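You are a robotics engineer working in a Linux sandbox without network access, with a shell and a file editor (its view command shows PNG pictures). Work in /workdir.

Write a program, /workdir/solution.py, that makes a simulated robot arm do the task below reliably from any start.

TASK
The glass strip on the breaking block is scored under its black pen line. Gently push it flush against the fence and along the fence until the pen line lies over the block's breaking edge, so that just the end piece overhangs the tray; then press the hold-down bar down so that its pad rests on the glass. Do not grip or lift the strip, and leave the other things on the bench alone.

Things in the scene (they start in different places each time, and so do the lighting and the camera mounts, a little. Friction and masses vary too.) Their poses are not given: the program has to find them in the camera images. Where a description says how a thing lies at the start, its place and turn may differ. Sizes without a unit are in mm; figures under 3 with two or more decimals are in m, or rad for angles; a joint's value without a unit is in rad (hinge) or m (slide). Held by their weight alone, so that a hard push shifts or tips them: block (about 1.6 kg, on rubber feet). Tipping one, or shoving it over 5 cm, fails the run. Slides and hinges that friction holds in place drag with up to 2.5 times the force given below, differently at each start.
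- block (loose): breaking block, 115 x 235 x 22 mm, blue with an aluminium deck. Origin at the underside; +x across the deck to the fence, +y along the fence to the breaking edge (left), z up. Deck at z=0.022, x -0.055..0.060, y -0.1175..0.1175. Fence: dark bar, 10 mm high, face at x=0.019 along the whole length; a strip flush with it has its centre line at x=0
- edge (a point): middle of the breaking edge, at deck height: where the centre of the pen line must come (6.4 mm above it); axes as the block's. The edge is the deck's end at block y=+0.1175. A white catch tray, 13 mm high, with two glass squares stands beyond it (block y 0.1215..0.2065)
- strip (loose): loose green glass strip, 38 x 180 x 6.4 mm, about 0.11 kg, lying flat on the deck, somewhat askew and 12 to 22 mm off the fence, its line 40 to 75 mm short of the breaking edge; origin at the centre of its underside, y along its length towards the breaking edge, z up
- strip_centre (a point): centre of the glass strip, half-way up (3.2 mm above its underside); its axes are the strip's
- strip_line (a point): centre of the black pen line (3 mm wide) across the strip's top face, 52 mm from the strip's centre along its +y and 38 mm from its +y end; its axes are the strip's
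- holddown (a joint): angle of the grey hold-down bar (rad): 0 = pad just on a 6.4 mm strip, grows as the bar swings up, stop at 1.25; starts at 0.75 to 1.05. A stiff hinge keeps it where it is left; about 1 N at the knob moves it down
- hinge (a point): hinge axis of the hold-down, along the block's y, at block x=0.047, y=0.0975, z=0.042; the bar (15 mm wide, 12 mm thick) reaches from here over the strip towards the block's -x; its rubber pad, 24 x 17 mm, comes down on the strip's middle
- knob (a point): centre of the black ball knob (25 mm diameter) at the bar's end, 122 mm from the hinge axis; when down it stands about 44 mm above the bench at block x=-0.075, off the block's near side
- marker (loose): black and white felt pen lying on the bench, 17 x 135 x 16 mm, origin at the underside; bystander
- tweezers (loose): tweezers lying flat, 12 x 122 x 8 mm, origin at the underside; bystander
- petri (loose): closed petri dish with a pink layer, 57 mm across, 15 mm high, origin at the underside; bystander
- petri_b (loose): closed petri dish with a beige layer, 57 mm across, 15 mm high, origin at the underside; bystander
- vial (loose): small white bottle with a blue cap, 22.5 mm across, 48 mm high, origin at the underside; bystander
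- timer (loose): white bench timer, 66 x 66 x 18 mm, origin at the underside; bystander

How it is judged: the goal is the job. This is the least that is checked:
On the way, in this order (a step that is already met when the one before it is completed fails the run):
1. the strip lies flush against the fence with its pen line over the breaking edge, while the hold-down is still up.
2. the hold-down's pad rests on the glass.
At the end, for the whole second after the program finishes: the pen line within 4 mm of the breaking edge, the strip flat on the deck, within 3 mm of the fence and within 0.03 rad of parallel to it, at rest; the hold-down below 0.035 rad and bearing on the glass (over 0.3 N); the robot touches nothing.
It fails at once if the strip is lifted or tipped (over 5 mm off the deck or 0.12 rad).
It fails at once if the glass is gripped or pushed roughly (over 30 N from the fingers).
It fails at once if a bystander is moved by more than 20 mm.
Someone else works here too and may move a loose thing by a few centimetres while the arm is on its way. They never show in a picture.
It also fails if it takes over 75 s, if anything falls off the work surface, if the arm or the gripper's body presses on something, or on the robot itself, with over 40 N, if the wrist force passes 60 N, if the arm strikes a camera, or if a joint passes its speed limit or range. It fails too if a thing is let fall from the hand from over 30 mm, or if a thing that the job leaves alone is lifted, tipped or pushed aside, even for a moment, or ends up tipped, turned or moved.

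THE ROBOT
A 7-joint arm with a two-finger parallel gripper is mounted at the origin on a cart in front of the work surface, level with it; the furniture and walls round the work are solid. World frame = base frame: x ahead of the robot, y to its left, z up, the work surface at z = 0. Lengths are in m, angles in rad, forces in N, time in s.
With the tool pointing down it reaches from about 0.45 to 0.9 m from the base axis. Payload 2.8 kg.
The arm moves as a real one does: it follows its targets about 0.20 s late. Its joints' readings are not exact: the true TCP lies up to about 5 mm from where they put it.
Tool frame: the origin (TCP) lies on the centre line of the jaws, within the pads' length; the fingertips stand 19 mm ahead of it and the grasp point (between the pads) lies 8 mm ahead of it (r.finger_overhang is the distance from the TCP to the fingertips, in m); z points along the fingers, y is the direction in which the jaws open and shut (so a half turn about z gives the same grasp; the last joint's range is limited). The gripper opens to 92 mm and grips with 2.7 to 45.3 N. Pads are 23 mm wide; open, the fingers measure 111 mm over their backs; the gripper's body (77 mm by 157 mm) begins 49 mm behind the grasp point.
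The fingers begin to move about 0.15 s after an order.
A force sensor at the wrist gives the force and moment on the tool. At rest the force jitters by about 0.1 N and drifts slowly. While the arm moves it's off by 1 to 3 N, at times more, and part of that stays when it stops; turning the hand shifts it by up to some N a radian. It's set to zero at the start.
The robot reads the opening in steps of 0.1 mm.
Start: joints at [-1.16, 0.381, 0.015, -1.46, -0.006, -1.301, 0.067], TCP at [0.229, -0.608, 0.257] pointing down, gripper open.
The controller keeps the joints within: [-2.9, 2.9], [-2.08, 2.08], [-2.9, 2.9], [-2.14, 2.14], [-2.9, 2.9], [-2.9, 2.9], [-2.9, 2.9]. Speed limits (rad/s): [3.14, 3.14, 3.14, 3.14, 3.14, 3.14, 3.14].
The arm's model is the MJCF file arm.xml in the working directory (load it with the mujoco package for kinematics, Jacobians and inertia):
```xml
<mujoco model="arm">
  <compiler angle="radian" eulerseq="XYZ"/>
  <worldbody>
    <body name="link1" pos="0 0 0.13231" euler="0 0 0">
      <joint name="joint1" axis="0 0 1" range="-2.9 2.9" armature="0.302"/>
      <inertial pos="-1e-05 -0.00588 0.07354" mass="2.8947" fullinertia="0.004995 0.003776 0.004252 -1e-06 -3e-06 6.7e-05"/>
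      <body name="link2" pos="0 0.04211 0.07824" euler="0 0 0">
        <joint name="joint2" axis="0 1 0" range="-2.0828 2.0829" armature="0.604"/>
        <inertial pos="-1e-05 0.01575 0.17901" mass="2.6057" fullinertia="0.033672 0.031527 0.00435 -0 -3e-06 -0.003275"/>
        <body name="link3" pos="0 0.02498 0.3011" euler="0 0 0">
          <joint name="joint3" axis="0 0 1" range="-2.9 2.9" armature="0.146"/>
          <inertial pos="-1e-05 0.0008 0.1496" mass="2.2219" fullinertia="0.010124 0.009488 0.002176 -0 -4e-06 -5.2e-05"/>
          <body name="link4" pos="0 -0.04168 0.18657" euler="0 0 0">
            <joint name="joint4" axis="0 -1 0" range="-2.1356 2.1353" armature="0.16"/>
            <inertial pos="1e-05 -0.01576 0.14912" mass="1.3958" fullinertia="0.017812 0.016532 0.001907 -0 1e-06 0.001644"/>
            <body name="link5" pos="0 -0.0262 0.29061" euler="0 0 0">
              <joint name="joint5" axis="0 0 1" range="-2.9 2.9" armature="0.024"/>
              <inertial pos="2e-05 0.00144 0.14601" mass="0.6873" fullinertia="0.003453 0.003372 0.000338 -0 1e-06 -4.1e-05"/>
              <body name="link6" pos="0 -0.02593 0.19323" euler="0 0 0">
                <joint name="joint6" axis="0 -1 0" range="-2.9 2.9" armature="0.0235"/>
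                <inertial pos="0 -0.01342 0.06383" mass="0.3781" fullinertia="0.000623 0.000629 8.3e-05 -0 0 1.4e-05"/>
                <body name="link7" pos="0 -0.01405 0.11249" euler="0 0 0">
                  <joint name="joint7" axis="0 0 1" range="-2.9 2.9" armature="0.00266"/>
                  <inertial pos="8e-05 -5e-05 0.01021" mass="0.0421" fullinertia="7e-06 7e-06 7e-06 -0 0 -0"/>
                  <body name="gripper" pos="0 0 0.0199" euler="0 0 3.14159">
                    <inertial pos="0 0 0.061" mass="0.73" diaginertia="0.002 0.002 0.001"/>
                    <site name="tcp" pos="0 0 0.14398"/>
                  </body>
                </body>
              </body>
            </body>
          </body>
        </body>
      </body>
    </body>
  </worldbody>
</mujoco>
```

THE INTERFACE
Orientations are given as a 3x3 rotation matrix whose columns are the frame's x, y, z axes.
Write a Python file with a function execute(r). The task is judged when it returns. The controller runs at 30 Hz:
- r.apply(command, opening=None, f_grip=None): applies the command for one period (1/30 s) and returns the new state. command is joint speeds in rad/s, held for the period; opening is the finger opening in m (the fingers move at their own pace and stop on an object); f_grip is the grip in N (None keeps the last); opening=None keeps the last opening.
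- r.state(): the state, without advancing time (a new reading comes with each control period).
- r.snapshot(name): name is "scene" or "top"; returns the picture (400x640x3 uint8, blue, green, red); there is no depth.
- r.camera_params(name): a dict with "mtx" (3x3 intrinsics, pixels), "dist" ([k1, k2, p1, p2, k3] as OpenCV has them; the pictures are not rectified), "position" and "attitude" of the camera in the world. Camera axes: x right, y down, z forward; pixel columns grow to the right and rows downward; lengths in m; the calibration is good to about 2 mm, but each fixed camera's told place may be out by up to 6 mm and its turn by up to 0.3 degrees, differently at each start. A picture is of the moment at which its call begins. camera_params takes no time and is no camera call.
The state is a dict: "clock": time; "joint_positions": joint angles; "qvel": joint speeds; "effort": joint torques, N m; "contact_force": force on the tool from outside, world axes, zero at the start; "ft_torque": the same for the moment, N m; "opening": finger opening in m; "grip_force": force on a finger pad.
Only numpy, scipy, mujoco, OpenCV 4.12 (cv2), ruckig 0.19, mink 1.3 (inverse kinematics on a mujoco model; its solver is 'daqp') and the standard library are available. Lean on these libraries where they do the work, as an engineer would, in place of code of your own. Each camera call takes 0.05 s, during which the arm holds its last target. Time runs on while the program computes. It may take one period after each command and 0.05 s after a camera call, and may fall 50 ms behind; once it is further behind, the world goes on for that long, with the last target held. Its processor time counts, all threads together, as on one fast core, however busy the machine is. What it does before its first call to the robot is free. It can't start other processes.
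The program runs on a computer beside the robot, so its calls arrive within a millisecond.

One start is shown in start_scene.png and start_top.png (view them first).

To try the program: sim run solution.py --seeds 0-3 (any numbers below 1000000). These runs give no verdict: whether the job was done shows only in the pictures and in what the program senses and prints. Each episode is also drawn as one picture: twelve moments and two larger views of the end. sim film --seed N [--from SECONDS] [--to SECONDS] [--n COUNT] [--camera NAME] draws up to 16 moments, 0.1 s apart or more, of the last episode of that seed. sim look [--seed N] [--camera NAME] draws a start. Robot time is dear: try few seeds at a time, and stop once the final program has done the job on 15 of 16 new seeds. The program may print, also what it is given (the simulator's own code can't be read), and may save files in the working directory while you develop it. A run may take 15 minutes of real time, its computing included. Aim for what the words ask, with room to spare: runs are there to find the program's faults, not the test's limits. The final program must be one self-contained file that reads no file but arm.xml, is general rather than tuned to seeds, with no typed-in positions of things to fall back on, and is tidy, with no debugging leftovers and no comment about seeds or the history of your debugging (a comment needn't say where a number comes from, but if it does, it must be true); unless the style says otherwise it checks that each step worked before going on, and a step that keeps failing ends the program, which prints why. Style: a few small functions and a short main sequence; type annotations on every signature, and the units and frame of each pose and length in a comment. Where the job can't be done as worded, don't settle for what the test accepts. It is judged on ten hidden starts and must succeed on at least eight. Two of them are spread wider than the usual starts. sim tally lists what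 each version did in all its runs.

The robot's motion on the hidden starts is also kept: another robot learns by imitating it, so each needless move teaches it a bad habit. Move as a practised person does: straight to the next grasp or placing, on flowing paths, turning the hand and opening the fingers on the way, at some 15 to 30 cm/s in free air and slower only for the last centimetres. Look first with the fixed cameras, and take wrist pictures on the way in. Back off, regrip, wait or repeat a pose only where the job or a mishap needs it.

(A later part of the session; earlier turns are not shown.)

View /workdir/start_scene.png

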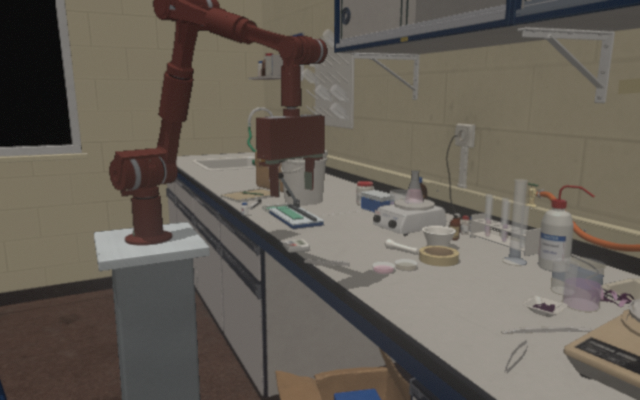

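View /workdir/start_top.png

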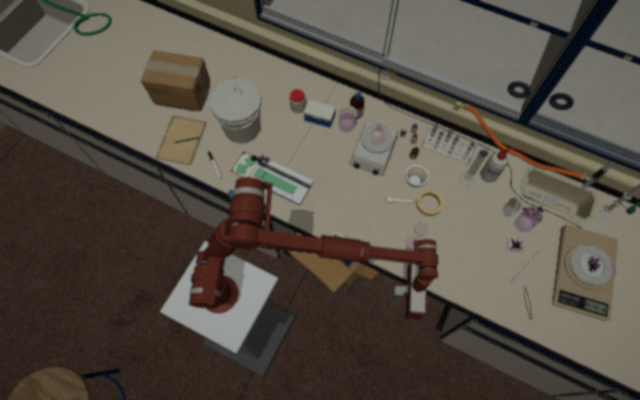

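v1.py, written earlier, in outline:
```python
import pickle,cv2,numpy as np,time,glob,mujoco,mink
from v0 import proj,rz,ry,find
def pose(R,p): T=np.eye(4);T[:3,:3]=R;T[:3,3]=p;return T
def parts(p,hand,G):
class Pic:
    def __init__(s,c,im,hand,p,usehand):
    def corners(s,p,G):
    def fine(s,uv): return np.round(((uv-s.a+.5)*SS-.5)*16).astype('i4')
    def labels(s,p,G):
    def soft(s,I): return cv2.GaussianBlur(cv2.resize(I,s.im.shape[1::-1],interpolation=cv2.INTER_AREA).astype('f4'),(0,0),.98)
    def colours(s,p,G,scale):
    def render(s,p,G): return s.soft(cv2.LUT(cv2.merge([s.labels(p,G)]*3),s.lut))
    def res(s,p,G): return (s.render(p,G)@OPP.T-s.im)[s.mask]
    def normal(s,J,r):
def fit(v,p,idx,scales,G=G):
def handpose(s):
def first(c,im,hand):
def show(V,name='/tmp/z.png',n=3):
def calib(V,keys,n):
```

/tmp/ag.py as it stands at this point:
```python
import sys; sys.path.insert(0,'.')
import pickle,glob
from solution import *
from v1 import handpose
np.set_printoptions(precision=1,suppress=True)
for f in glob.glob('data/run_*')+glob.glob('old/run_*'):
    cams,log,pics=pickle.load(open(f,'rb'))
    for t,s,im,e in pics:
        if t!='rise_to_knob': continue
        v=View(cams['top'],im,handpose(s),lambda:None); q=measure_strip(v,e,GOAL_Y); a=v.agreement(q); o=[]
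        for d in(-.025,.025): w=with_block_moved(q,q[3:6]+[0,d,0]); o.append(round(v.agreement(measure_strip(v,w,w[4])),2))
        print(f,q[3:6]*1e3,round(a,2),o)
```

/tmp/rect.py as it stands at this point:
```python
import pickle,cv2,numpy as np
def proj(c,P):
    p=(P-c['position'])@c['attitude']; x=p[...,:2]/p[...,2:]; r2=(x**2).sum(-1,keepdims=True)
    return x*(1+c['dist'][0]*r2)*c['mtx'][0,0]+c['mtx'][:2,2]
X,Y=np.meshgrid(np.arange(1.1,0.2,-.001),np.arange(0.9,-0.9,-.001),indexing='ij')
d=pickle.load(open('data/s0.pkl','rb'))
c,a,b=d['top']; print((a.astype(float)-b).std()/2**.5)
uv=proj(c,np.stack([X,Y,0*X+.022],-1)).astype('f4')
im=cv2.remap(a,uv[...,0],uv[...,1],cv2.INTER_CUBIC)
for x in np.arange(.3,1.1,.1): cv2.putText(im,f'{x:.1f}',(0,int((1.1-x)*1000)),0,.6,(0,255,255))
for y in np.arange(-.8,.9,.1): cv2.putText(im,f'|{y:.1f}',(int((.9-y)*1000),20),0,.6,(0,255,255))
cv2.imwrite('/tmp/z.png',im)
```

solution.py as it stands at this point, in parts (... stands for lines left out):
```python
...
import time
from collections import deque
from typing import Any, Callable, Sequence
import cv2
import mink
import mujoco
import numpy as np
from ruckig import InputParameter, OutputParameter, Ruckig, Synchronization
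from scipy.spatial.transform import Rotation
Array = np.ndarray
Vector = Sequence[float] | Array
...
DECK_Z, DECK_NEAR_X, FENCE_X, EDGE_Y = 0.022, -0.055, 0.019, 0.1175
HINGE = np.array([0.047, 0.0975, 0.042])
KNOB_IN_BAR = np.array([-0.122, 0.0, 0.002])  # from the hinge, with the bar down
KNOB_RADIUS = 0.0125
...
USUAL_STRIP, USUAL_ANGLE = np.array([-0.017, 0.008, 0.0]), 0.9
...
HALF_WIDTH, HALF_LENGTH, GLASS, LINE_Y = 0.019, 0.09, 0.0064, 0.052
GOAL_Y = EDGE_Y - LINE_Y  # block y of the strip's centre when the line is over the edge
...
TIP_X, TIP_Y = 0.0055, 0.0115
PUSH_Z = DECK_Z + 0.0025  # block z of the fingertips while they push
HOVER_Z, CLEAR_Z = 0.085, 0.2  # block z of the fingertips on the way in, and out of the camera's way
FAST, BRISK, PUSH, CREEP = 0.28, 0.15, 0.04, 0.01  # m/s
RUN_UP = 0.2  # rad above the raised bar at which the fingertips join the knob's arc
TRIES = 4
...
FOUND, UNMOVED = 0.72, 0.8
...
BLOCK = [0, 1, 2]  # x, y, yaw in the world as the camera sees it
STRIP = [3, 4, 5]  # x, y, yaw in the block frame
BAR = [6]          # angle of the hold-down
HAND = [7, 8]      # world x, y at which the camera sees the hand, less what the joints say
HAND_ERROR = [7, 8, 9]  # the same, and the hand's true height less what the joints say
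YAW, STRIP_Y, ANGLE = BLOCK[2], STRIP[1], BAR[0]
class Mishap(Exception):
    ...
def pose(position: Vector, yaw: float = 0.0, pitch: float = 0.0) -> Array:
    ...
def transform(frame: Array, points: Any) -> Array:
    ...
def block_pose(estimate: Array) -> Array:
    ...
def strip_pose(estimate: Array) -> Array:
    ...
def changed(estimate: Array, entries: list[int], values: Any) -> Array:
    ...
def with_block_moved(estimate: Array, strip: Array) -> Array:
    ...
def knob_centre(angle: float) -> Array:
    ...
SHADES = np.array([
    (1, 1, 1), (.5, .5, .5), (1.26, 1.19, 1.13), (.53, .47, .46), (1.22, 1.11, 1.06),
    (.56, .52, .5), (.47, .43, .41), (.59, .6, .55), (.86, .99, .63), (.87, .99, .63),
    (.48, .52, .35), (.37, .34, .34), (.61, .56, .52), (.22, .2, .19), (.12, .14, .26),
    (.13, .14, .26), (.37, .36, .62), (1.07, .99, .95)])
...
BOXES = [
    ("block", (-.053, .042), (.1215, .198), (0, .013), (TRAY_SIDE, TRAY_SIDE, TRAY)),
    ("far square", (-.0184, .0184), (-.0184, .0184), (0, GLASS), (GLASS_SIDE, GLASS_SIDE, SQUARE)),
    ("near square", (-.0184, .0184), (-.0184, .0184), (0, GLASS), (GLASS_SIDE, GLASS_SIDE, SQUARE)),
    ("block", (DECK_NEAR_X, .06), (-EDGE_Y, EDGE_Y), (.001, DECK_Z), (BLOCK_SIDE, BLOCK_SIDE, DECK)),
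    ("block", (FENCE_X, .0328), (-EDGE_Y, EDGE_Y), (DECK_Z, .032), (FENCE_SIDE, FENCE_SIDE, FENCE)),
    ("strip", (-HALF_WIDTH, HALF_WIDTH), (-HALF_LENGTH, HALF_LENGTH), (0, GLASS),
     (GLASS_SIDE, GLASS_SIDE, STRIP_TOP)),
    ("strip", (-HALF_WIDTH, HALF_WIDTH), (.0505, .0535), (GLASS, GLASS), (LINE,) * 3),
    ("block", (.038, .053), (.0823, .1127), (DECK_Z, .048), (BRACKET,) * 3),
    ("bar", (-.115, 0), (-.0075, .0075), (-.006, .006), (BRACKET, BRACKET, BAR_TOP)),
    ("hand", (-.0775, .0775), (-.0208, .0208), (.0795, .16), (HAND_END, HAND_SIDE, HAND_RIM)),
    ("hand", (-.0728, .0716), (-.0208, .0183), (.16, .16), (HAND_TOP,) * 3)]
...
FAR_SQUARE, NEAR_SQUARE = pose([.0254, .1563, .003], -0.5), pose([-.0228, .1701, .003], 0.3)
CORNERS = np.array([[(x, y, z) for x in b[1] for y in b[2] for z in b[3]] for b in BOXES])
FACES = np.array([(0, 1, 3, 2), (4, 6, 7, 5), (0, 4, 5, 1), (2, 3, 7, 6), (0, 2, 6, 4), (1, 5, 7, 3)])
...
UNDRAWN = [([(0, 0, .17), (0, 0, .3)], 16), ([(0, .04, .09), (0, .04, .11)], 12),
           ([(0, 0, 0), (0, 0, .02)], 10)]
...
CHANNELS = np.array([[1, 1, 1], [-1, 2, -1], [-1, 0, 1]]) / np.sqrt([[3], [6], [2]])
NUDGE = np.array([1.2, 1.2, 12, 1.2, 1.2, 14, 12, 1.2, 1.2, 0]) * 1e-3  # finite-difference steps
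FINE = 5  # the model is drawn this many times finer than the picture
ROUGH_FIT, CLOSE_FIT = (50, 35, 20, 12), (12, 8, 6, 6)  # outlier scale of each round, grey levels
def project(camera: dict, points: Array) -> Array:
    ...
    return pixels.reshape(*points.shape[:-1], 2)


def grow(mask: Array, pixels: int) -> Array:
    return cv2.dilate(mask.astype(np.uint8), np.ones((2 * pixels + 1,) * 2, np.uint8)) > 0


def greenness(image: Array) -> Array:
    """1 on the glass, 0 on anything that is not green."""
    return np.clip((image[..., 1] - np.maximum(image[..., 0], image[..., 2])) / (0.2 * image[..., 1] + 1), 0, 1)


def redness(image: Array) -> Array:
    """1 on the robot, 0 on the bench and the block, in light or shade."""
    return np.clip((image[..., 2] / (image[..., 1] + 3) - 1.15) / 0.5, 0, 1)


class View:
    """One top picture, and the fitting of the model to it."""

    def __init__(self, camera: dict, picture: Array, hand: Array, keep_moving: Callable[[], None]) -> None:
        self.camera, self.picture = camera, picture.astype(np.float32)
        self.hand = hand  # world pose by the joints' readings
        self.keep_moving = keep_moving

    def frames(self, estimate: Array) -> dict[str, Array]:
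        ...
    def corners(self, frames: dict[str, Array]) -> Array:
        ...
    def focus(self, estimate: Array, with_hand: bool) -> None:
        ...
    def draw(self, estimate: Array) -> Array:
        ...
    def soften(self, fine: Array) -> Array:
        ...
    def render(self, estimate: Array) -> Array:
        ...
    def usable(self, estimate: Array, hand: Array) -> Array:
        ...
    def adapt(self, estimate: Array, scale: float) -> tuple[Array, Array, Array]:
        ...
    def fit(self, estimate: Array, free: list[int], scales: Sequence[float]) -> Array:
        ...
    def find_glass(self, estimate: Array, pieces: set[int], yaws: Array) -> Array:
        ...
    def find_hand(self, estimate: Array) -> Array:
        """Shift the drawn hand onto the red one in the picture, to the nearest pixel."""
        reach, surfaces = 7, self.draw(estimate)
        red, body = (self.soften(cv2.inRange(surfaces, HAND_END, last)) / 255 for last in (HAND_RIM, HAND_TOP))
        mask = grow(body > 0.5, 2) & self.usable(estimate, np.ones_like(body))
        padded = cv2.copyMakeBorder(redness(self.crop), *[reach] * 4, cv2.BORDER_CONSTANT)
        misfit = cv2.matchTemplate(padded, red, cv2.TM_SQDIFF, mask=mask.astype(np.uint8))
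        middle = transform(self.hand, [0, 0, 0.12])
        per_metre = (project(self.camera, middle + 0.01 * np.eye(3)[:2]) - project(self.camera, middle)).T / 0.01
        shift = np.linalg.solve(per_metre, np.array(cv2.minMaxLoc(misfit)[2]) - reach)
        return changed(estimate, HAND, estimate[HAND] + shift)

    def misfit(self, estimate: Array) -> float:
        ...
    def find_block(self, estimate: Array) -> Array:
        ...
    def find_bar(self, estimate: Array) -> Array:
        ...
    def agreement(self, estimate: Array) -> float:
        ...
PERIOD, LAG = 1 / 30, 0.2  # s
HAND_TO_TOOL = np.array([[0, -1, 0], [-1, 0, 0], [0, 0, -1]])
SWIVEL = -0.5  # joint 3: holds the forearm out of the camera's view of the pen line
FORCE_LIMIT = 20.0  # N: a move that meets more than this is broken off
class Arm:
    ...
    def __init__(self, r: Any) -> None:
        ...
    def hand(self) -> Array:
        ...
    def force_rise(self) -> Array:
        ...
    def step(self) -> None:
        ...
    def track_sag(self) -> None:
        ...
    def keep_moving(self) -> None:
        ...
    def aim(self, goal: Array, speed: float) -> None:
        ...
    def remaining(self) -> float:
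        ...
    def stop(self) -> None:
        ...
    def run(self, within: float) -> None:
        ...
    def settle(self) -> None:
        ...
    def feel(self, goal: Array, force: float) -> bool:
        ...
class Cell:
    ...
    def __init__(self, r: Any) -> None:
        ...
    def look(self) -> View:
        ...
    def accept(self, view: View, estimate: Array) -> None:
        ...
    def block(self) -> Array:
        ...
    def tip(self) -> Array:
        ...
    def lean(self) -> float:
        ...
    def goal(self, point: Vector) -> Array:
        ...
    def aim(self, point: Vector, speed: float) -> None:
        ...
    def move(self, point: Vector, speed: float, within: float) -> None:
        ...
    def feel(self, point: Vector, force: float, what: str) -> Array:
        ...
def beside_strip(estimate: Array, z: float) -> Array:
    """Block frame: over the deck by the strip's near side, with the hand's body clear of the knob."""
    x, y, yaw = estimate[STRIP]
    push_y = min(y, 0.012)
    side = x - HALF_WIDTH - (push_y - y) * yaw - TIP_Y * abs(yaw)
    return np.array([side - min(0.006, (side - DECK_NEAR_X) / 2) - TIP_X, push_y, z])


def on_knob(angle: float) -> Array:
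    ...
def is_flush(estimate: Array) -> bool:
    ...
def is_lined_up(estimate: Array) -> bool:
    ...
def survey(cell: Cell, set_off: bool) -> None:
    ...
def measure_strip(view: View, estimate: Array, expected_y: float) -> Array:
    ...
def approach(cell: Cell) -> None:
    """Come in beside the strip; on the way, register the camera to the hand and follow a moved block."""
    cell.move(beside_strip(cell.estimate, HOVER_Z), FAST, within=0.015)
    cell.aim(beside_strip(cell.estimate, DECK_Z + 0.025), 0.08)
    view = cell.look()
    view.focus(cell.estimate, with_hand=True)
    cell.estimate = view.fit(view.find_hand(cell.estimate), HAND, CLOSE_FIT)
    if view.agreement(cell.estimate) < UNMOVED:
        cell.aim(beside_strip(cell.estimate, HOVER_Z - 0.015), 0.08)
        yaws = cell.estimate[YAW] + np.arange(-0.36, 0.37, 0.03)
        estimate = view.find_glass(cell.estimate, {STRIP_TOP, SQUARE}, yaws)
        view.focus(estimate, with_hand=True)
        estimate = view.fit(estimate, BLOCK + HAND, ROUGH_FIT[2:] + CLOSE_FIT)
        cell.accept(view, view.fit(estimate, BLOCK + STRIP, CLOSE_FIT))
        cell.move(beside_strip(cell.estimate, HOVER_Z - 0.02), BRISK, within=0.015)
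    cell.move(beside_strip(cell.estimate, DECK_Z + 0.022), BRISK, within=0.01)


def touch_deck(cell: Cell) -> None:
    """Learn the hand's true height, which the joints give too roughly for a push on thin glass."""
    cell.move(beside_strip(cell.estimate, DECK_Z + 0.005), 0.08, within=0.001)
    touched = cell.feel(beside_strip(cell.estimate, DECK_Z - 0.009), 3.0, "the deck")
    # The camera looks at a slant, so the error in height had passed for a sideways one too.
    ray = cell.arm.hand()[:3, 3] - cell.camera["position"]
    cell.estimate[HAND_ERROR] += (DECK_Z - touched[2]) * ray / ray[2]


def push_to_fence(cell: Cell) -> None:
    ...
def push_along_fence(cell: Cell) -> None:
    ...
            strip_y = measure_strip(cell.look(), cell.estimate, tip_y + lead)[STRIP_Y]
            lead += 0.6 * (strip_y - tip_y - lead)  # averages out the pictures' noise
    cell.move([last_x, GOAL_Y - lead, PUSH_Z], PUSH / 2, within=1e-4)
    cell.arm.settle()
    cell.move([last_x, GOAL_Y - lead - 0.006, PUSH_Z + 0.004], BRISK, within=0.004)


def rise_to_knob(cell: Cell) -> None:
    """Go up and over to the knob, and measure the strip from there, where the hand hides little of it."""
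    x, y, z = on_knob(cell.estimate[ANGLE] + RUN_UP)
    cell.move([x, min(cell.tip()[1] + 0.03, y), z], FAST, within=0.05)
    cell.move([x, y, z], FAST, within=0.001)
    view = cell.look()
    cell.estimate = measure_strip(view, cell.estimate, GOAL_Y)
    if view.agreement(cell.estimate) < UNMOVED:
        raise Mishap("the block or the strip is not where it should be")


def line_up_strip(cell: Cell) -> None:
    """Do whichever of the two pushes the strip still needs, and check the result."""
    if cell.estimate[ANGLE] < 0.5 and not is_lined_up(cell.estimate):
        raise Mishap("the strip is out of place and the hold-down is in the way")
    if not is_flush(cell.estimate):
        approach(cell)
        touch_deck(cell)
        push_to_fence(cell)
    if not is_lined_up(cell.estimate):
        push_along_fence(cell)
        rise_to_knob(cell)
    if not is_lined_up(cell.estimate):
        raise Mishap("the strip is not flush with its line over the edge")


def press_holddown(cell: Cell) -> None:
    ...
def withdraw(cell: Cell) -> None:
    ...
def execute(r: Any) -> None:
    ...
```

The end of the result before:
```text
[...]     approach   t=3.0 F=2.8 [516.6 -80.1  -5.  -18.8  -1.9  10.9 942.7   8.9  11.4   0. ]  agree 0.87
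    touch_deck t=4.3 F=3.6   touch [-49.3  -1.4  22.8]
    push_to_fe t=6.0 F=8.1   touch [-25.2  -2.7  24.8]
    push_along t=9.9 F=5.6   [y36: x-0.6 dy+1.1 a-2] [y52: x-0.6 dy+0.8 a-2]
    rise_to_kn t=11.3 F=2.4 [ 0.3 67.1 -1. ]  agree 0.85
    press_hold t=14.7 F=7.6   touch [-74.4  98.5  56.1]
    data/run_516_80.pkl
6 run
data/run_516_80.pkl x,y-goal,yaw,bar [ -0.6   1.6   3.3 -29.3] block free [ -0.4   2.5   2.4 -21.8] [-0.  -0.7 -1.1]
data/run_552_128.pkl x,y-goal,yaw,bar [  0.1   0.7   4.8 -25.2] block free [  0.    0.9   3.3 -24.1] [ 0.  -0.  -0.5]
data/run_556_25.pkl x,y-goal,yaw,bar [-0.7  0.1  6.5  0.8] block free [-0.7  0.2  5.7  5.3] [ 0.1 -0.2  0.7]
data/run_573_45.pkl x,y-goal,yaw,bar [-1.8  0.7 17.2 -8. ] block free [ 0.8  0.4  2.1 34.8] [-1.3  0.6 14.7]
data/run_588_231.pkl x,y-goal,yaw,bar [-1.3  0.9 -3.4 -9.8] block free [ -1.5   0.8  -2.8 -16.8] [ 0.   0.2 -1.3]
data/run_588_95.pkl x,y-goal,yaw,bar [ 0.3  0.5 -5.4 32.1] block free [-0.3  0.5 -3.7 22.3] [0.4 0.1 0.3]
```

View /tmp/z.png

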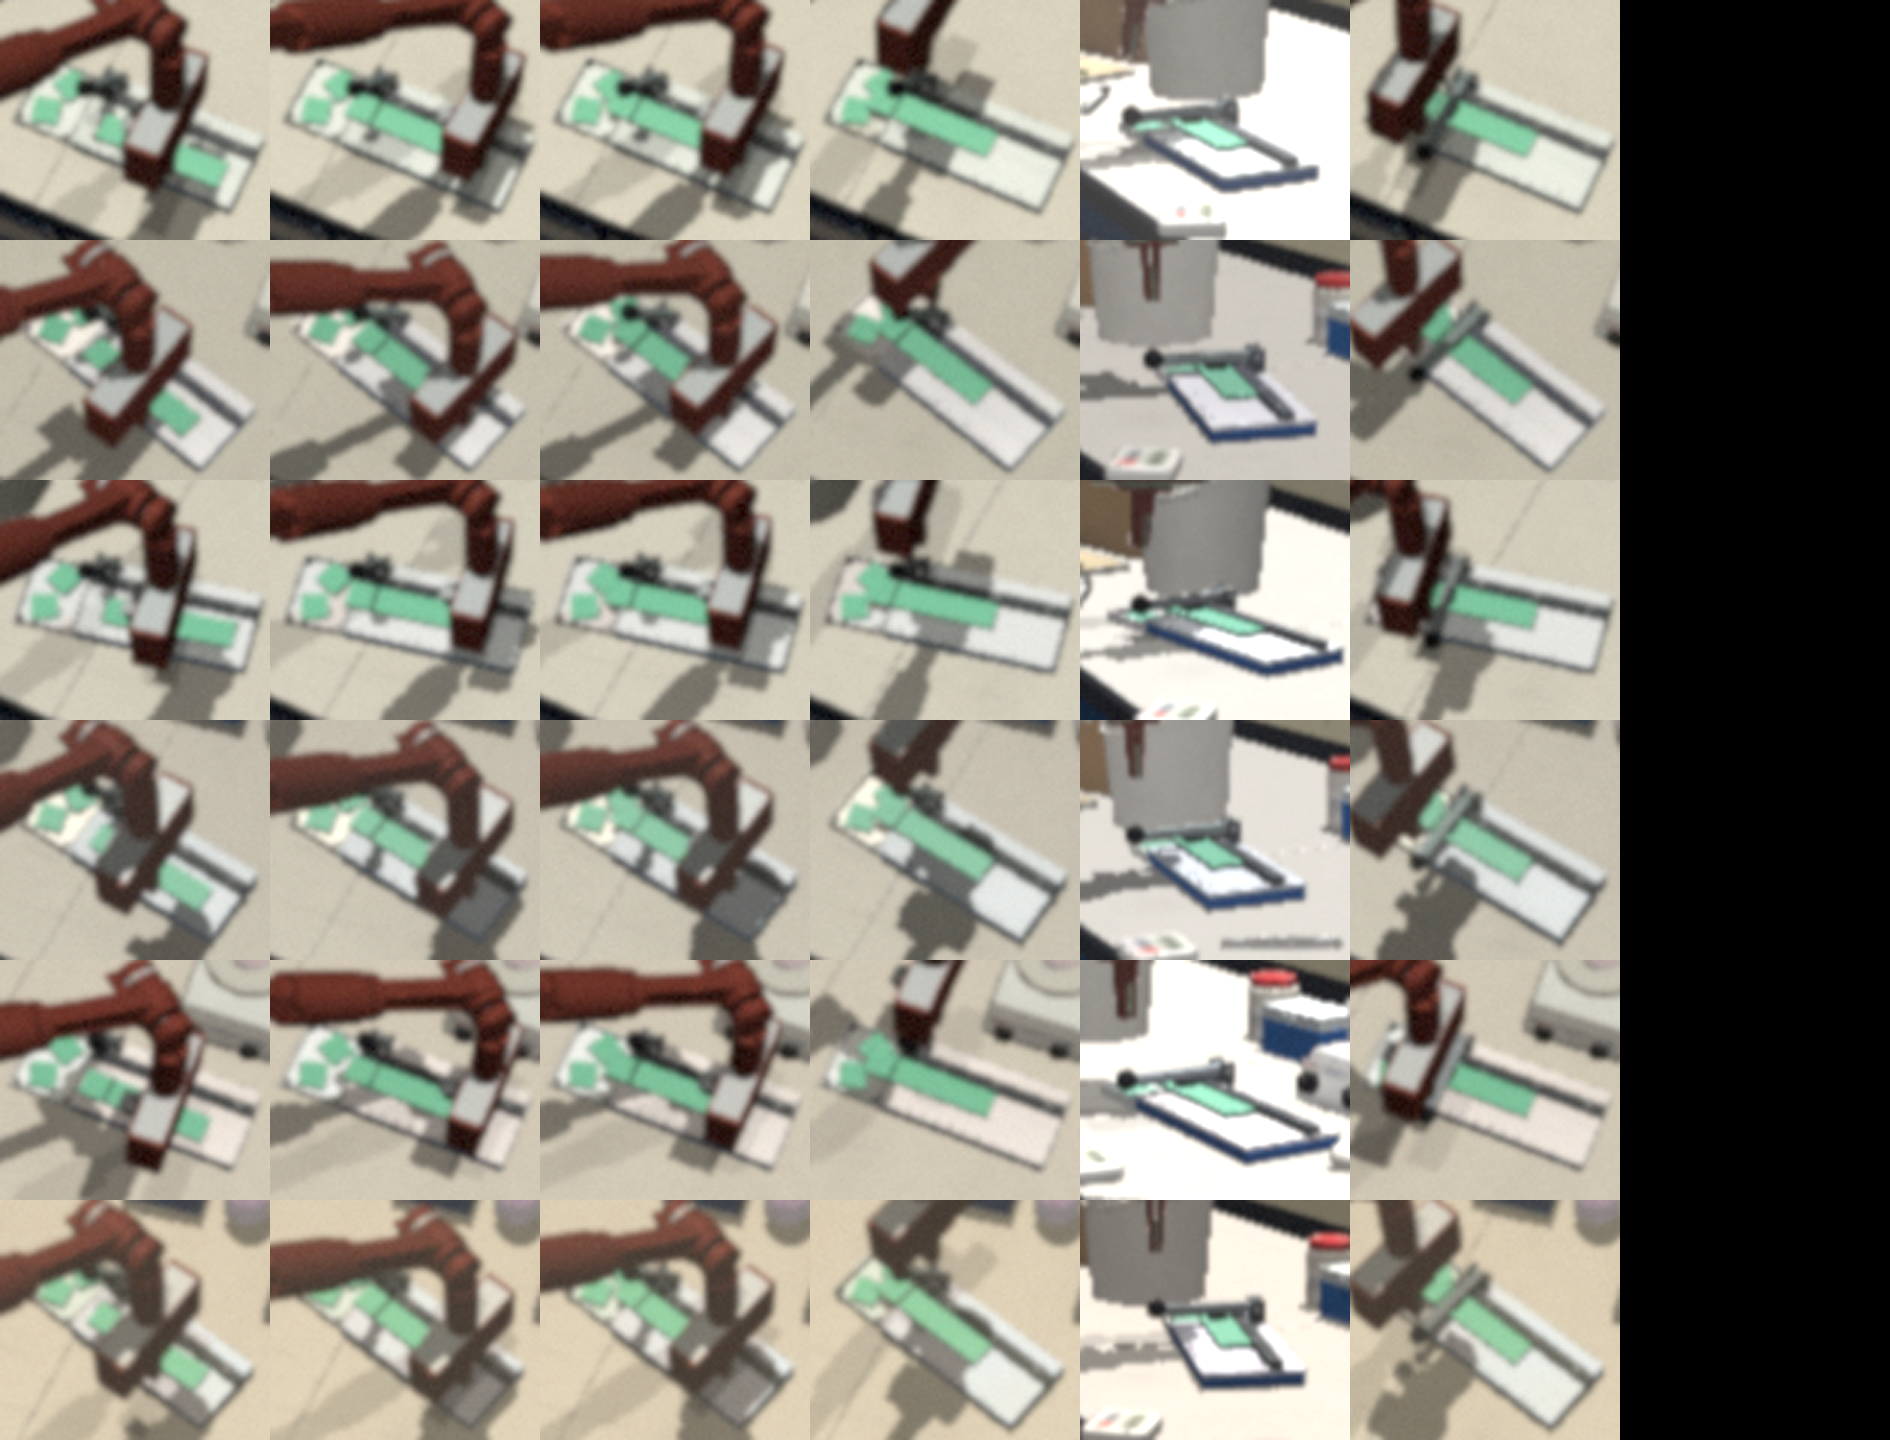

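```bash
cd /workdir; export OPENBLAS_NUM_THREADS=1; sed -i 's|min(0.006, (side - DECK_NEAR_X) / 2)|min(0.005, 0.4 * (side - DECK_NEAR_X))|' solution.py
cat > /tmp/stress.py <<'E'
import sys; sys.path.insert(0,'.')
import pickle,glob
import solution as S
from solution import *
from v1 import handpose
cv2.setNumThreads(1)
np.set_printoptions(precision=1,suppress=True,linewidth=170); rng=np.random.default_rng(0)
T={'same':lambda i:i,'haze':lambda i:.8*i+30,'dark':lambda i:.55*i+rng.normal(0,2,i.shape),'warm':lambda i:i*[.88,1,1.1],'cool':lambda i:i*[1.12,1,.9],'green':lambda i:i*[.97,1.04,.97],'bright':lambda i:i*1.45}
class C(Cell):
    def __init__(s): s.estimate=np.zeros(10)
for f in ['data/run_588_95.pkl','data/run_556_25.pkl','data/run_573_45.pkl','old/run_519_16.pkl']:
    cams,log,pics=pickle.load(open(f,'rb')); P={}
    for t,s,im,e in pics: P.setdefault(t,(s,im))
    for n,tf in T.items():
        V=lambda t:View(cams['top'],tf(P[t][1].astype(float)).clip(0,255),handpose(P[t][0]),lambda:None)
        try:
            c=C(); v=V('survey'); c.look=lambda:v; survey(c,False); a0=v.agreement(c.estimate)
            v=V('approach'); v.focus(c.estimate,True); e=v.fit(v.find_hand(c.estimate),HAND,CLOSE_FIT); a1=v.agreement(e)
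            v=V('rise_to_knob'); q=measure_strip(v,e,GOAL_Y); a2=v.agreement(q)
            o=np.r_[e[:9],q[3:6]]*1e3
            if n=='same': ref=o
            print(f[-10:],f'{n:6}',o-ref,'%.2f %.2f %.2f'%(a0,a1,a2))
        except Exception as x: print(f,n,repr(x))
E
python /tmp/stress.py
```

```text
588_95.pkl same   [0. 0. 0. 0. 0. 0. 0. 0. 0. 0. 0. 0.] 0.90 0.83 0.89
588_95.pkl haze   [-0.   0.   0.   0.2 -0.1  0.5  0.9  9.2 39.9  0.1  0.1 -4. ] 0.88 0.58 0.85
588_95.pkl dark   [ 0.   0.   0.2 -0.  -0.1 -0.8  1.3 -2.2 -1.4 -0.1  0.  -4.6] 0.74 0.69 0.76
588_95.pkl warm   [ 0.   0.1  0.3  0.1 -0.2 -3.3  0.2 -1.7 -1.   0.2 -0.3 -8.2] 0.93 0.88 0.94
data/run_588_95.pkl cool Mishap('the strip is nowhere to be seen')
588_95.pkl green  [ 0.   0.   0.3 -0.   0.1  0.2  0.7  9.5 39.7  0.2 -0.2 -5.4] 0.91 0.55 0.84
data/run_588_95.pkl bright Mishap('the block and the strip cannot be made out')
556_25.pkl same   [0. 0. 0. 0. 0. 0. 0. 0. 0. 0. 0. 0.] 0.89 0.86 0.87
556_25.pkl haze   [ 0.1  0.   0.5 -0.   0.1 -0.4 -0.2 -0.3 -0.7  0.   0.2  3.4] 0.89 0.86 0.88
data/run_556_25.pkl dark Mishap('the block and the strip cannot be made out')
556_25.pkl warm   [ 0.  -0.   0.4 -0.1  0.2 -0.3 -0.7 -0.1  0.3 -0.   0.1  0.2] 0.95 0.93 0.95
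data/run_556_25.pkl cool Mishap('the strip is nowhere to be seen')
556_25.pkl green  [ 0.   0.   0.3  0.   0.2  0.1  0.4 -0.   0.   0.   0.  -0.6] 0.94 0.91 0.91
data/run_556_25.pkl bright Mishap('the block and the strip cannot be made out')
573_45.pkl same   [0. 0. 0. 0. 0. 0. 0. 0. 0. 0. 0. 0.] 0.84 0.84 0.84
573_45.pkl haze   [-0.2  0.1 -0.2  0.2 -0.1  2.7  1.4  4.1 26.7  0.3  0.5 -2.6] 0.87 0.74 0.85
data/run_573_45.pkl dark Mishap('the block and the strip cannot be made out')
573_45.pkl warm   [-0.   0.1  0.1  0.1  0.2  2.8 -1.  -0.1 -0.1  0.1 -0.5 -5.4] 0.93 0.90 0.94
data/run_573_45.pkl cool Mishap('the strip is nowhere to be seen')
573_45.pkl green  [-0.   0.   0.2  0.2  0.2  3.8  0.8  0.3 -0.2  0.  -0.3 -8.3] 0.92 0.86 0.90
573_45.pkl bright [ -0.4  -0.4   4.1   0.4   1.2  -2.1  12.2  -0.   -0.1   0.7  -0.6 -12.8] 0.79 0.80 0.82
519_16.pkl same   [0. 0. 0. 0. 0. 0. 0. 0. 0. 0. 0. 0.] 0.91 0.92 0.91
519_16.pkl haze   [-0.1 -0.2  0.8  0.1  0.2 -1.6  0.7 -0.3 -0.4 -0.  -0.  -2.8] 0.90 0.87 0.90
old/run_519_16.pkl dark Mishap('the block and the strip cannot be made out')
519_16.pkl warm   [-0.1  0.  -0.1  0.1 -0.1  0.   0.2 -0.1 -0.   0.1 -0.1 -2.1] 0.94 0.95 0.94
old/run_519_16.pkl cool Mishap('the strip is nowhere to be seen')
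519_16.pkl green  [-0.1 -0.2  0.7  0.   0.   1.   0.9 -0.5 -0.6 -0.   0.2 -4.4] 0.90 0.89 0.90
519_16.pkl bright [ 0.  -0.   0.4 -0.1 -0.2 -0.6  0.7  0.   0.   0.3 -0.2 -5.7] 0.90 0.92 0.91
```

```bash
cd /workdir; export OPENBLAS_NUM_THREADS=1; python - <<'E'
s=open('solution.py').read()
def rep(a,b):
    global s
    assert a in s,a
    s=s.replace(a,b)
a=s.index("def greenness");b=s.index("class View")
s=s[:a]+'''def balance(camera: dict, picture: Array) -> Array:
    """The picture without haze or colour cast: its darkest parts black, the bench in front of the arm grey."""
    x, y = np.mgrid[0.45:0.7:0.02, -0.4:0.2:0.02]
    column, row = project(camera, np.dstack([x, y, 0 * x])).reshape(-1, 2).astype(int).T
    bench = np.median(picture[row, column], axis=0)
    black = np.percentile(picture[::4, ::4], 1, axis=(0, 1))
    return ((picture - black) * 140 / (bench - black)).clip(0, 255).astype(np.float32)


def greenness(image: Array) -> Array:
    """1 on the glass, 0 on anything that is not green."""
    blue, green, red = np.moveaxis(image, -1, 0)
    return np.clip(((green - (blue + red) / 2) / (green + 20) - 0.05) / 0.12, 0, 1)


def redness(image: Array) -> Array:
    """1 on the robot, 0 on the bench and the block, in light or shade."""
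    return np.clip(((image[..., 2] - image[..., 1]) / (image[..., 1] + 12) - 0.1) / 0.45, 0, 1)


'''+s[b:]
rep("camera, picture.astype(np.float32)","camera, balance(camera, picture)")
rep("misfit = cv2.matchTemplate(padded, red, cv2.TM_SQDIFF, mask=mask.astype(np.uint8))","match = cv2.matchTemplate(padded, red, cv2.TM_CCOEFF, mask=mask.astype(np.uint8))")
rep("cv2.minMaxLoc(misfit)[2]","cv2.minMaxLoc(match)[3]")
rep("view.fit(view.find_hand(cell.estimate), HAND, CLOSE_FIT)","view.fit(view.find_hand(cell.estimate), HAND, ROUGH_FIT[2:] + CLOSE_FIT)")
open('solution.py','w').write(s)
E
sed -i 's/HAND,CLOSE_FIT)/HAND,ROUGH_FIT[2:]+CLOSE_FIT)/; s/i\*1.45/i*1.3/' /tmp/stress.py; python /tmp/stress.py
cat > /tmp/all.py <<'E'
exec(open('/tmp/stress.py').read().split("for f in [")[0])
tiles=[];cols=[]
for f in glob.glob('data/run_*')+glob.glob('old/run_*'):
    cams,log,pics=pickle.load(open(f,'rb')); P={}
    for t,s,im,e in pics: P.setdefault(t,(s,im,e))
    V=lambda t:View(cams['top'],P[t][1],handpose(P[t][0]),lambda:None)
    c=C(); v=V('survey'); c.look=lambda:v; survey(c,False); a0=v.agreement(c.estimate); c1=v.colours/v.colours[0]
    v=V('approach'); v.focus(c.estimate,True); h=v.find_hand(c.estimate); e=v.fit(h,HAND,ROUGH_FIT[2:]+CLOSE_FIT); a1=v.agreement(e); e2=v.fit(e,HAND,[6]*10); cols.append(np.r_[c1[:14],(v.colours/v.colours[0])[14:]])
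    tiles.append(np.hstack([cv2.copyMakeBorder(z,0,99,0,99,0)[:85,:100] for z in(v.crop,255*np.dstack([0*v.light,greenness(v.crop),redness(v.crop)]))]))
    old=[l[3] for l in log if l[0]=='touch_deck'][0]
    v=V('rise_to_knob'); q=measure_strip(v,e,GOAL_Y); a2=v.agreement(q); w=with_block_moved(q,q[3:6]+[0,.025,0]); a3=v.agreement(measure_strip(v,w,w[4]))
    print(f[-11:],(e-old)[:9]*1e3,(h-e)[7:9]*1e3,(e2-e)[7:9]*1e3,q[3:6]*1e3,'%.2f %.2f %.2f moved %.2f'%(a0,a1,a2,a3))
print(np.median(cols,0).round(2).tolist())
cv2.imwrite('/tmp/z.png',cv2.resize(np.vstack([np.hstack(tiles[i:i+3]) for i in range(0,15,3)]).astype('u1'),None,fx=3,fy=3,interpolation=0))
E
python /tmp/all.py
```

View /tmp/z.png

```text
588_95.pkl same   [0. 0. 0. 0. 0. 0. 0. 0. 0. 0. 0. 0.] 0.95 0.92 0.94
588_95.pkl haze   [0. 0. 0. 0. 0. 0. 0. 0. 0. 0. 0. 0.] 0.95 0.92 0.94
588_95.pkl dark   [ 0.  -0.   0.3  0.1 -0.4 -2.5  2.3 -0.3 -0.3 -0.1  0.4  0.6] 0.84 0.78 0.82
588_95.pkl warm   [0. 0. 0. 0. 0. 0. 0. 0. 0. 0. 0. 0.] 0.95 0.92 0.94
588_95.pkl cool   [0. 0. 0. 0. 0. 0. 0. 0. 0. 0. 0. 0.] 0.95 0.92 0.94
588_95.pkl green  [0. 0. 0. 0. 0. 0. 0. 0. 0. 0. 0. 0.] 0.95 0.92 0.94
588_95.pkl bright [0. 0. 0. 0. 0. 0. 0. 0. 0. 0. 0. 0.] 0.95 0.92 0.94
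556_25.pkl same   [0. 0. 0. 0. 0. 0. 0. 0. 0. 0. 0. 0.] 0.95 0.92 0.94
556_25.pkl haze   [0. 0. 0. 0. 0. 0. 0. 0. 0. 0. 0. 0.] 0.95 0.92 0.94
556_25.pkl dark   [ 0.   0.1 -0.2  0.1 -0.2  0.5  0.1 -0.  -0.  -0.2 -0.2  3.5] 0.90 0.86 0.89
556_25.pkl warm   [0. 0. 0. 0. 0. 0. 0. 0. 0. 0. 0. 0.] 0.95 0.92 0.94
556_25.pkl cool   [0. 0. 0. 0. 0. 0. 0. 0. 0. 0. 0. 0.] 0.95 0.92 0.94
556_25.pkl green  [0. 0. 0. 0. 0. 0. 0. 0. 0. 0. 0. 0.] 0.95 0.92 0.94
556_25.pkl bright [0. 0. 0. 0. 0. 0. 0. 0. 0. 0. 0. 0.] 0.95 0.92 0.94
573_45.pkl same   [0. 0. 0. 0. 0. 0. 0. 0. 0. 0. 0. 0.] 0.94 0.91 0.93
573_45.pkl haze   [0. 0. 0. 0. 0. 0. 0. 0. 0. 0. 0. 0.] 0.94 0.91 0.93
573_45.pkl dark   [-0.1  0.   0.1  0.2  0.1 -2.6 -2.2  0.  -0.   0.1  0.  -2.2] 0.84 0.75 0.81
573_45.pkl warm   [0. 0. 0. 0. 0. 0. 0. 0. 0. 0. 0. 0.] 0.94 0.91 0.93
573_45.pkl cool   [0. 0. 0. 0. 0. 0. 0. 0. 0. 0. 0. 0.] 0.94 0.91 0.93
573_45.pkl green  [0. 0. 0. 0. 0. 0. 0. 0. 0. 0. 0. 0.] 0.94 0.91 0.93
573_45.pkl bright [-0.   0.  -0.3  0.1 -0.2  1.8 -0.1 -0.   0.   0.2  0.2 -1. ] 0.94 0.91 0.93
519_16.pkl same   [0. 0. 0. 0. 0. 0. 0. 0. 0. 0. 0. 0.] 0.94 0.94 0.95
519_16.pkl haze   [0. 0. 0. 0. 0. 0. 0. 0. 0. 0. 0. 0.] 0.94 0.94 0.95
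519_16.pkl dark   [-0.1 -0.3  1.   0.1  0.4 -1.8 -2.5 -0.1  0.1 -0.2  0.   2.7] 0.85 0.81 0.86
519_16.pkl warm   [0. 0. 0. 0. 0. 0. 0. 0. 0. 0. 0. 0.] 0.94 0.94 0.95
519_16.pkl cool   [0. 0. 0. 0. 0. 0. 0. 0. 0. 0. 0. 0.] 0.94 0.94 0.95
519_16.pkl green  [0. 0. 0. 0. 0. 0. 0. 0. 0. 0. 0. 0.] 0.94 0.94 0.95
519_16.pkl bright [0. 0. 0. 0. 0. 0. 0. 0. 0. 0. 0. 0.] 0.94 0.94 0.95
588_231.pkl [-0.   0.  -0.3  0.1 -0.3  0.4  2.   0.   0.1] [4.6 0.7] [ 0.1 -0.1] [-0.9 66.3 -8.3] 0.95 0.93 0.94 moved 0.75
_588_95.pkl [-0.   0.   0.3 -0.1  0.1 -0.8  0.2 -2.1 -1.3] [3.4 0.9] [0.1 0.1] [-0.1 66.8  1.5] 0.95 0.92 0.94 moved 0.78
_573_45.pkl [ 0.  -0.   0.4  0.   0.4  3.4  0.8  0.  -0.1] [ 0.2 -0.5] [-0. -0.] [ 0.8 65.6  7.5] 0.94 0.91 0.93 moved 0.77
552_128.pkl [-0.1 -0.  -0.1  0.1  0.4  0.4  0.7  0.  -0. ] [-1.1 -0.6] [0. 0.] [ 0.2 65.7  7. ] 0.95 0.94 0.94 moved 0.79
_516_80.pkl [ 0.   0.   0.5 -0.   0.3 -0.7 -1.8  0.1 -0.1] [-1.2  0.3] [0. 0.] [ 0.1 67.2  0.1] 0.96 0.94 0.93 moved 0.75
_556_25.pkl [-0.  -0.1  0.4  0.1  0.3  0.1  1.1 -0.   0.1] [2.4 2.8] [0.1 0.1] [-0.  65.9 -0.5] 0.95 0.92 0.94 moved 0.75
_501_16.pkl [-0.  -0.1  0.1 -0.1  0.   1.3 -0.5  0.   0. ] [0.3 0.6] [-0. -0.] [-1.1 64.9  0.3] 0.92 0.90 0.90 moved 0.72
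_583_62.pkl [-0.1  0.1 -0.2  0.2 -0.4 -0.  -3.5  0.  -0.1] [3.1 0.4] [-0. -0.] [-0.4 65.7  1.9] 0.94 0.91 0.91 moved 0.75
_519_16.pkl [-0.   0.1 -0.3 -0.  -0.3  3.8  0.9  0.   0. ] [ 0.6 -0.3] [-0.1  0. ] [ 0.8 69.9 -4. ] 0.94 0.94 0.95 moved 0.81
_646_41.pkl [-0.   0.   0.  -0.1  0.1  0.8  0.5 -0.1 -0.1] [1.  2.4] [-0.  0.] [ 0.1 59.9  6.9] 0.95 0.94 0.95 moved 0.78
550_134.pkl [-0.  -0.1 -0.1  0.2  0.1 -0.  -3.  -0.  -0. ] [2.6 0.3] [0. 0.] [-0.6 66.4 -5.1] 0.94 0.93 0.95 moved 0.75
588_225.pkl [-0.   0.2 -0.3 -0.  -0.5  0.5  3.6  0.   0. ] [ 0.6 -1.5] [-0.1 -0. ] [-0.1 65.9 -2.1] 0.95 0.93 0.92 moved 0.76
596_192.pkl [ 0.   0.1 -0.3  0.1 -0.1  0.3 -0.8  0.  -0.1] [0.4 1.9] [0.1 0. ] [-0.1 63.8  5.9] 0.95 0.91 0.91 moved 0.78
582_179.pkl [ 0.1 -0.   0.1 -0.1  0.2  0.6 -0.2  0.1 -0.2] [0.9 0.9] [-0.  0.] [-0.6 65.9  4.4] 0.92 0.93 0.95 moved 0.80
_499_47.pkl [-0.2  0.3  0.6  0.3 -0.3 -9.9 -2.2  0.2  0.1] [-1.4 -0.2] [0.2 0.1] [-0.7 65.8 23.3] 0.95 0.89 0.93 moved 0.73
[[1.0, 1.0, 1.0], [0.45, 0.49, 0.51], [1.34, 1.3, 1.22], [0.43, 0.4, 0.39], [1.22, 1.15, 1.08], [0.45, 0.44, 0.44], [0.4, 0.38, 0.37], [0.48, 0.44, 0.53], [0.82, 0.96, 0.57], [0.83, 0.96, 0.58], [0.39, 0.45, 0.31], [0.25, 0.26, 0.27], [0.53, 0.5, 0.46], [0.22, 0.25, 0.22], [0.02, 0.06, 0.2], [0.06, 0.1, 0.2], [0.42, 0.43, 0.65], [1.06, 0.98, 0.94]]
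```

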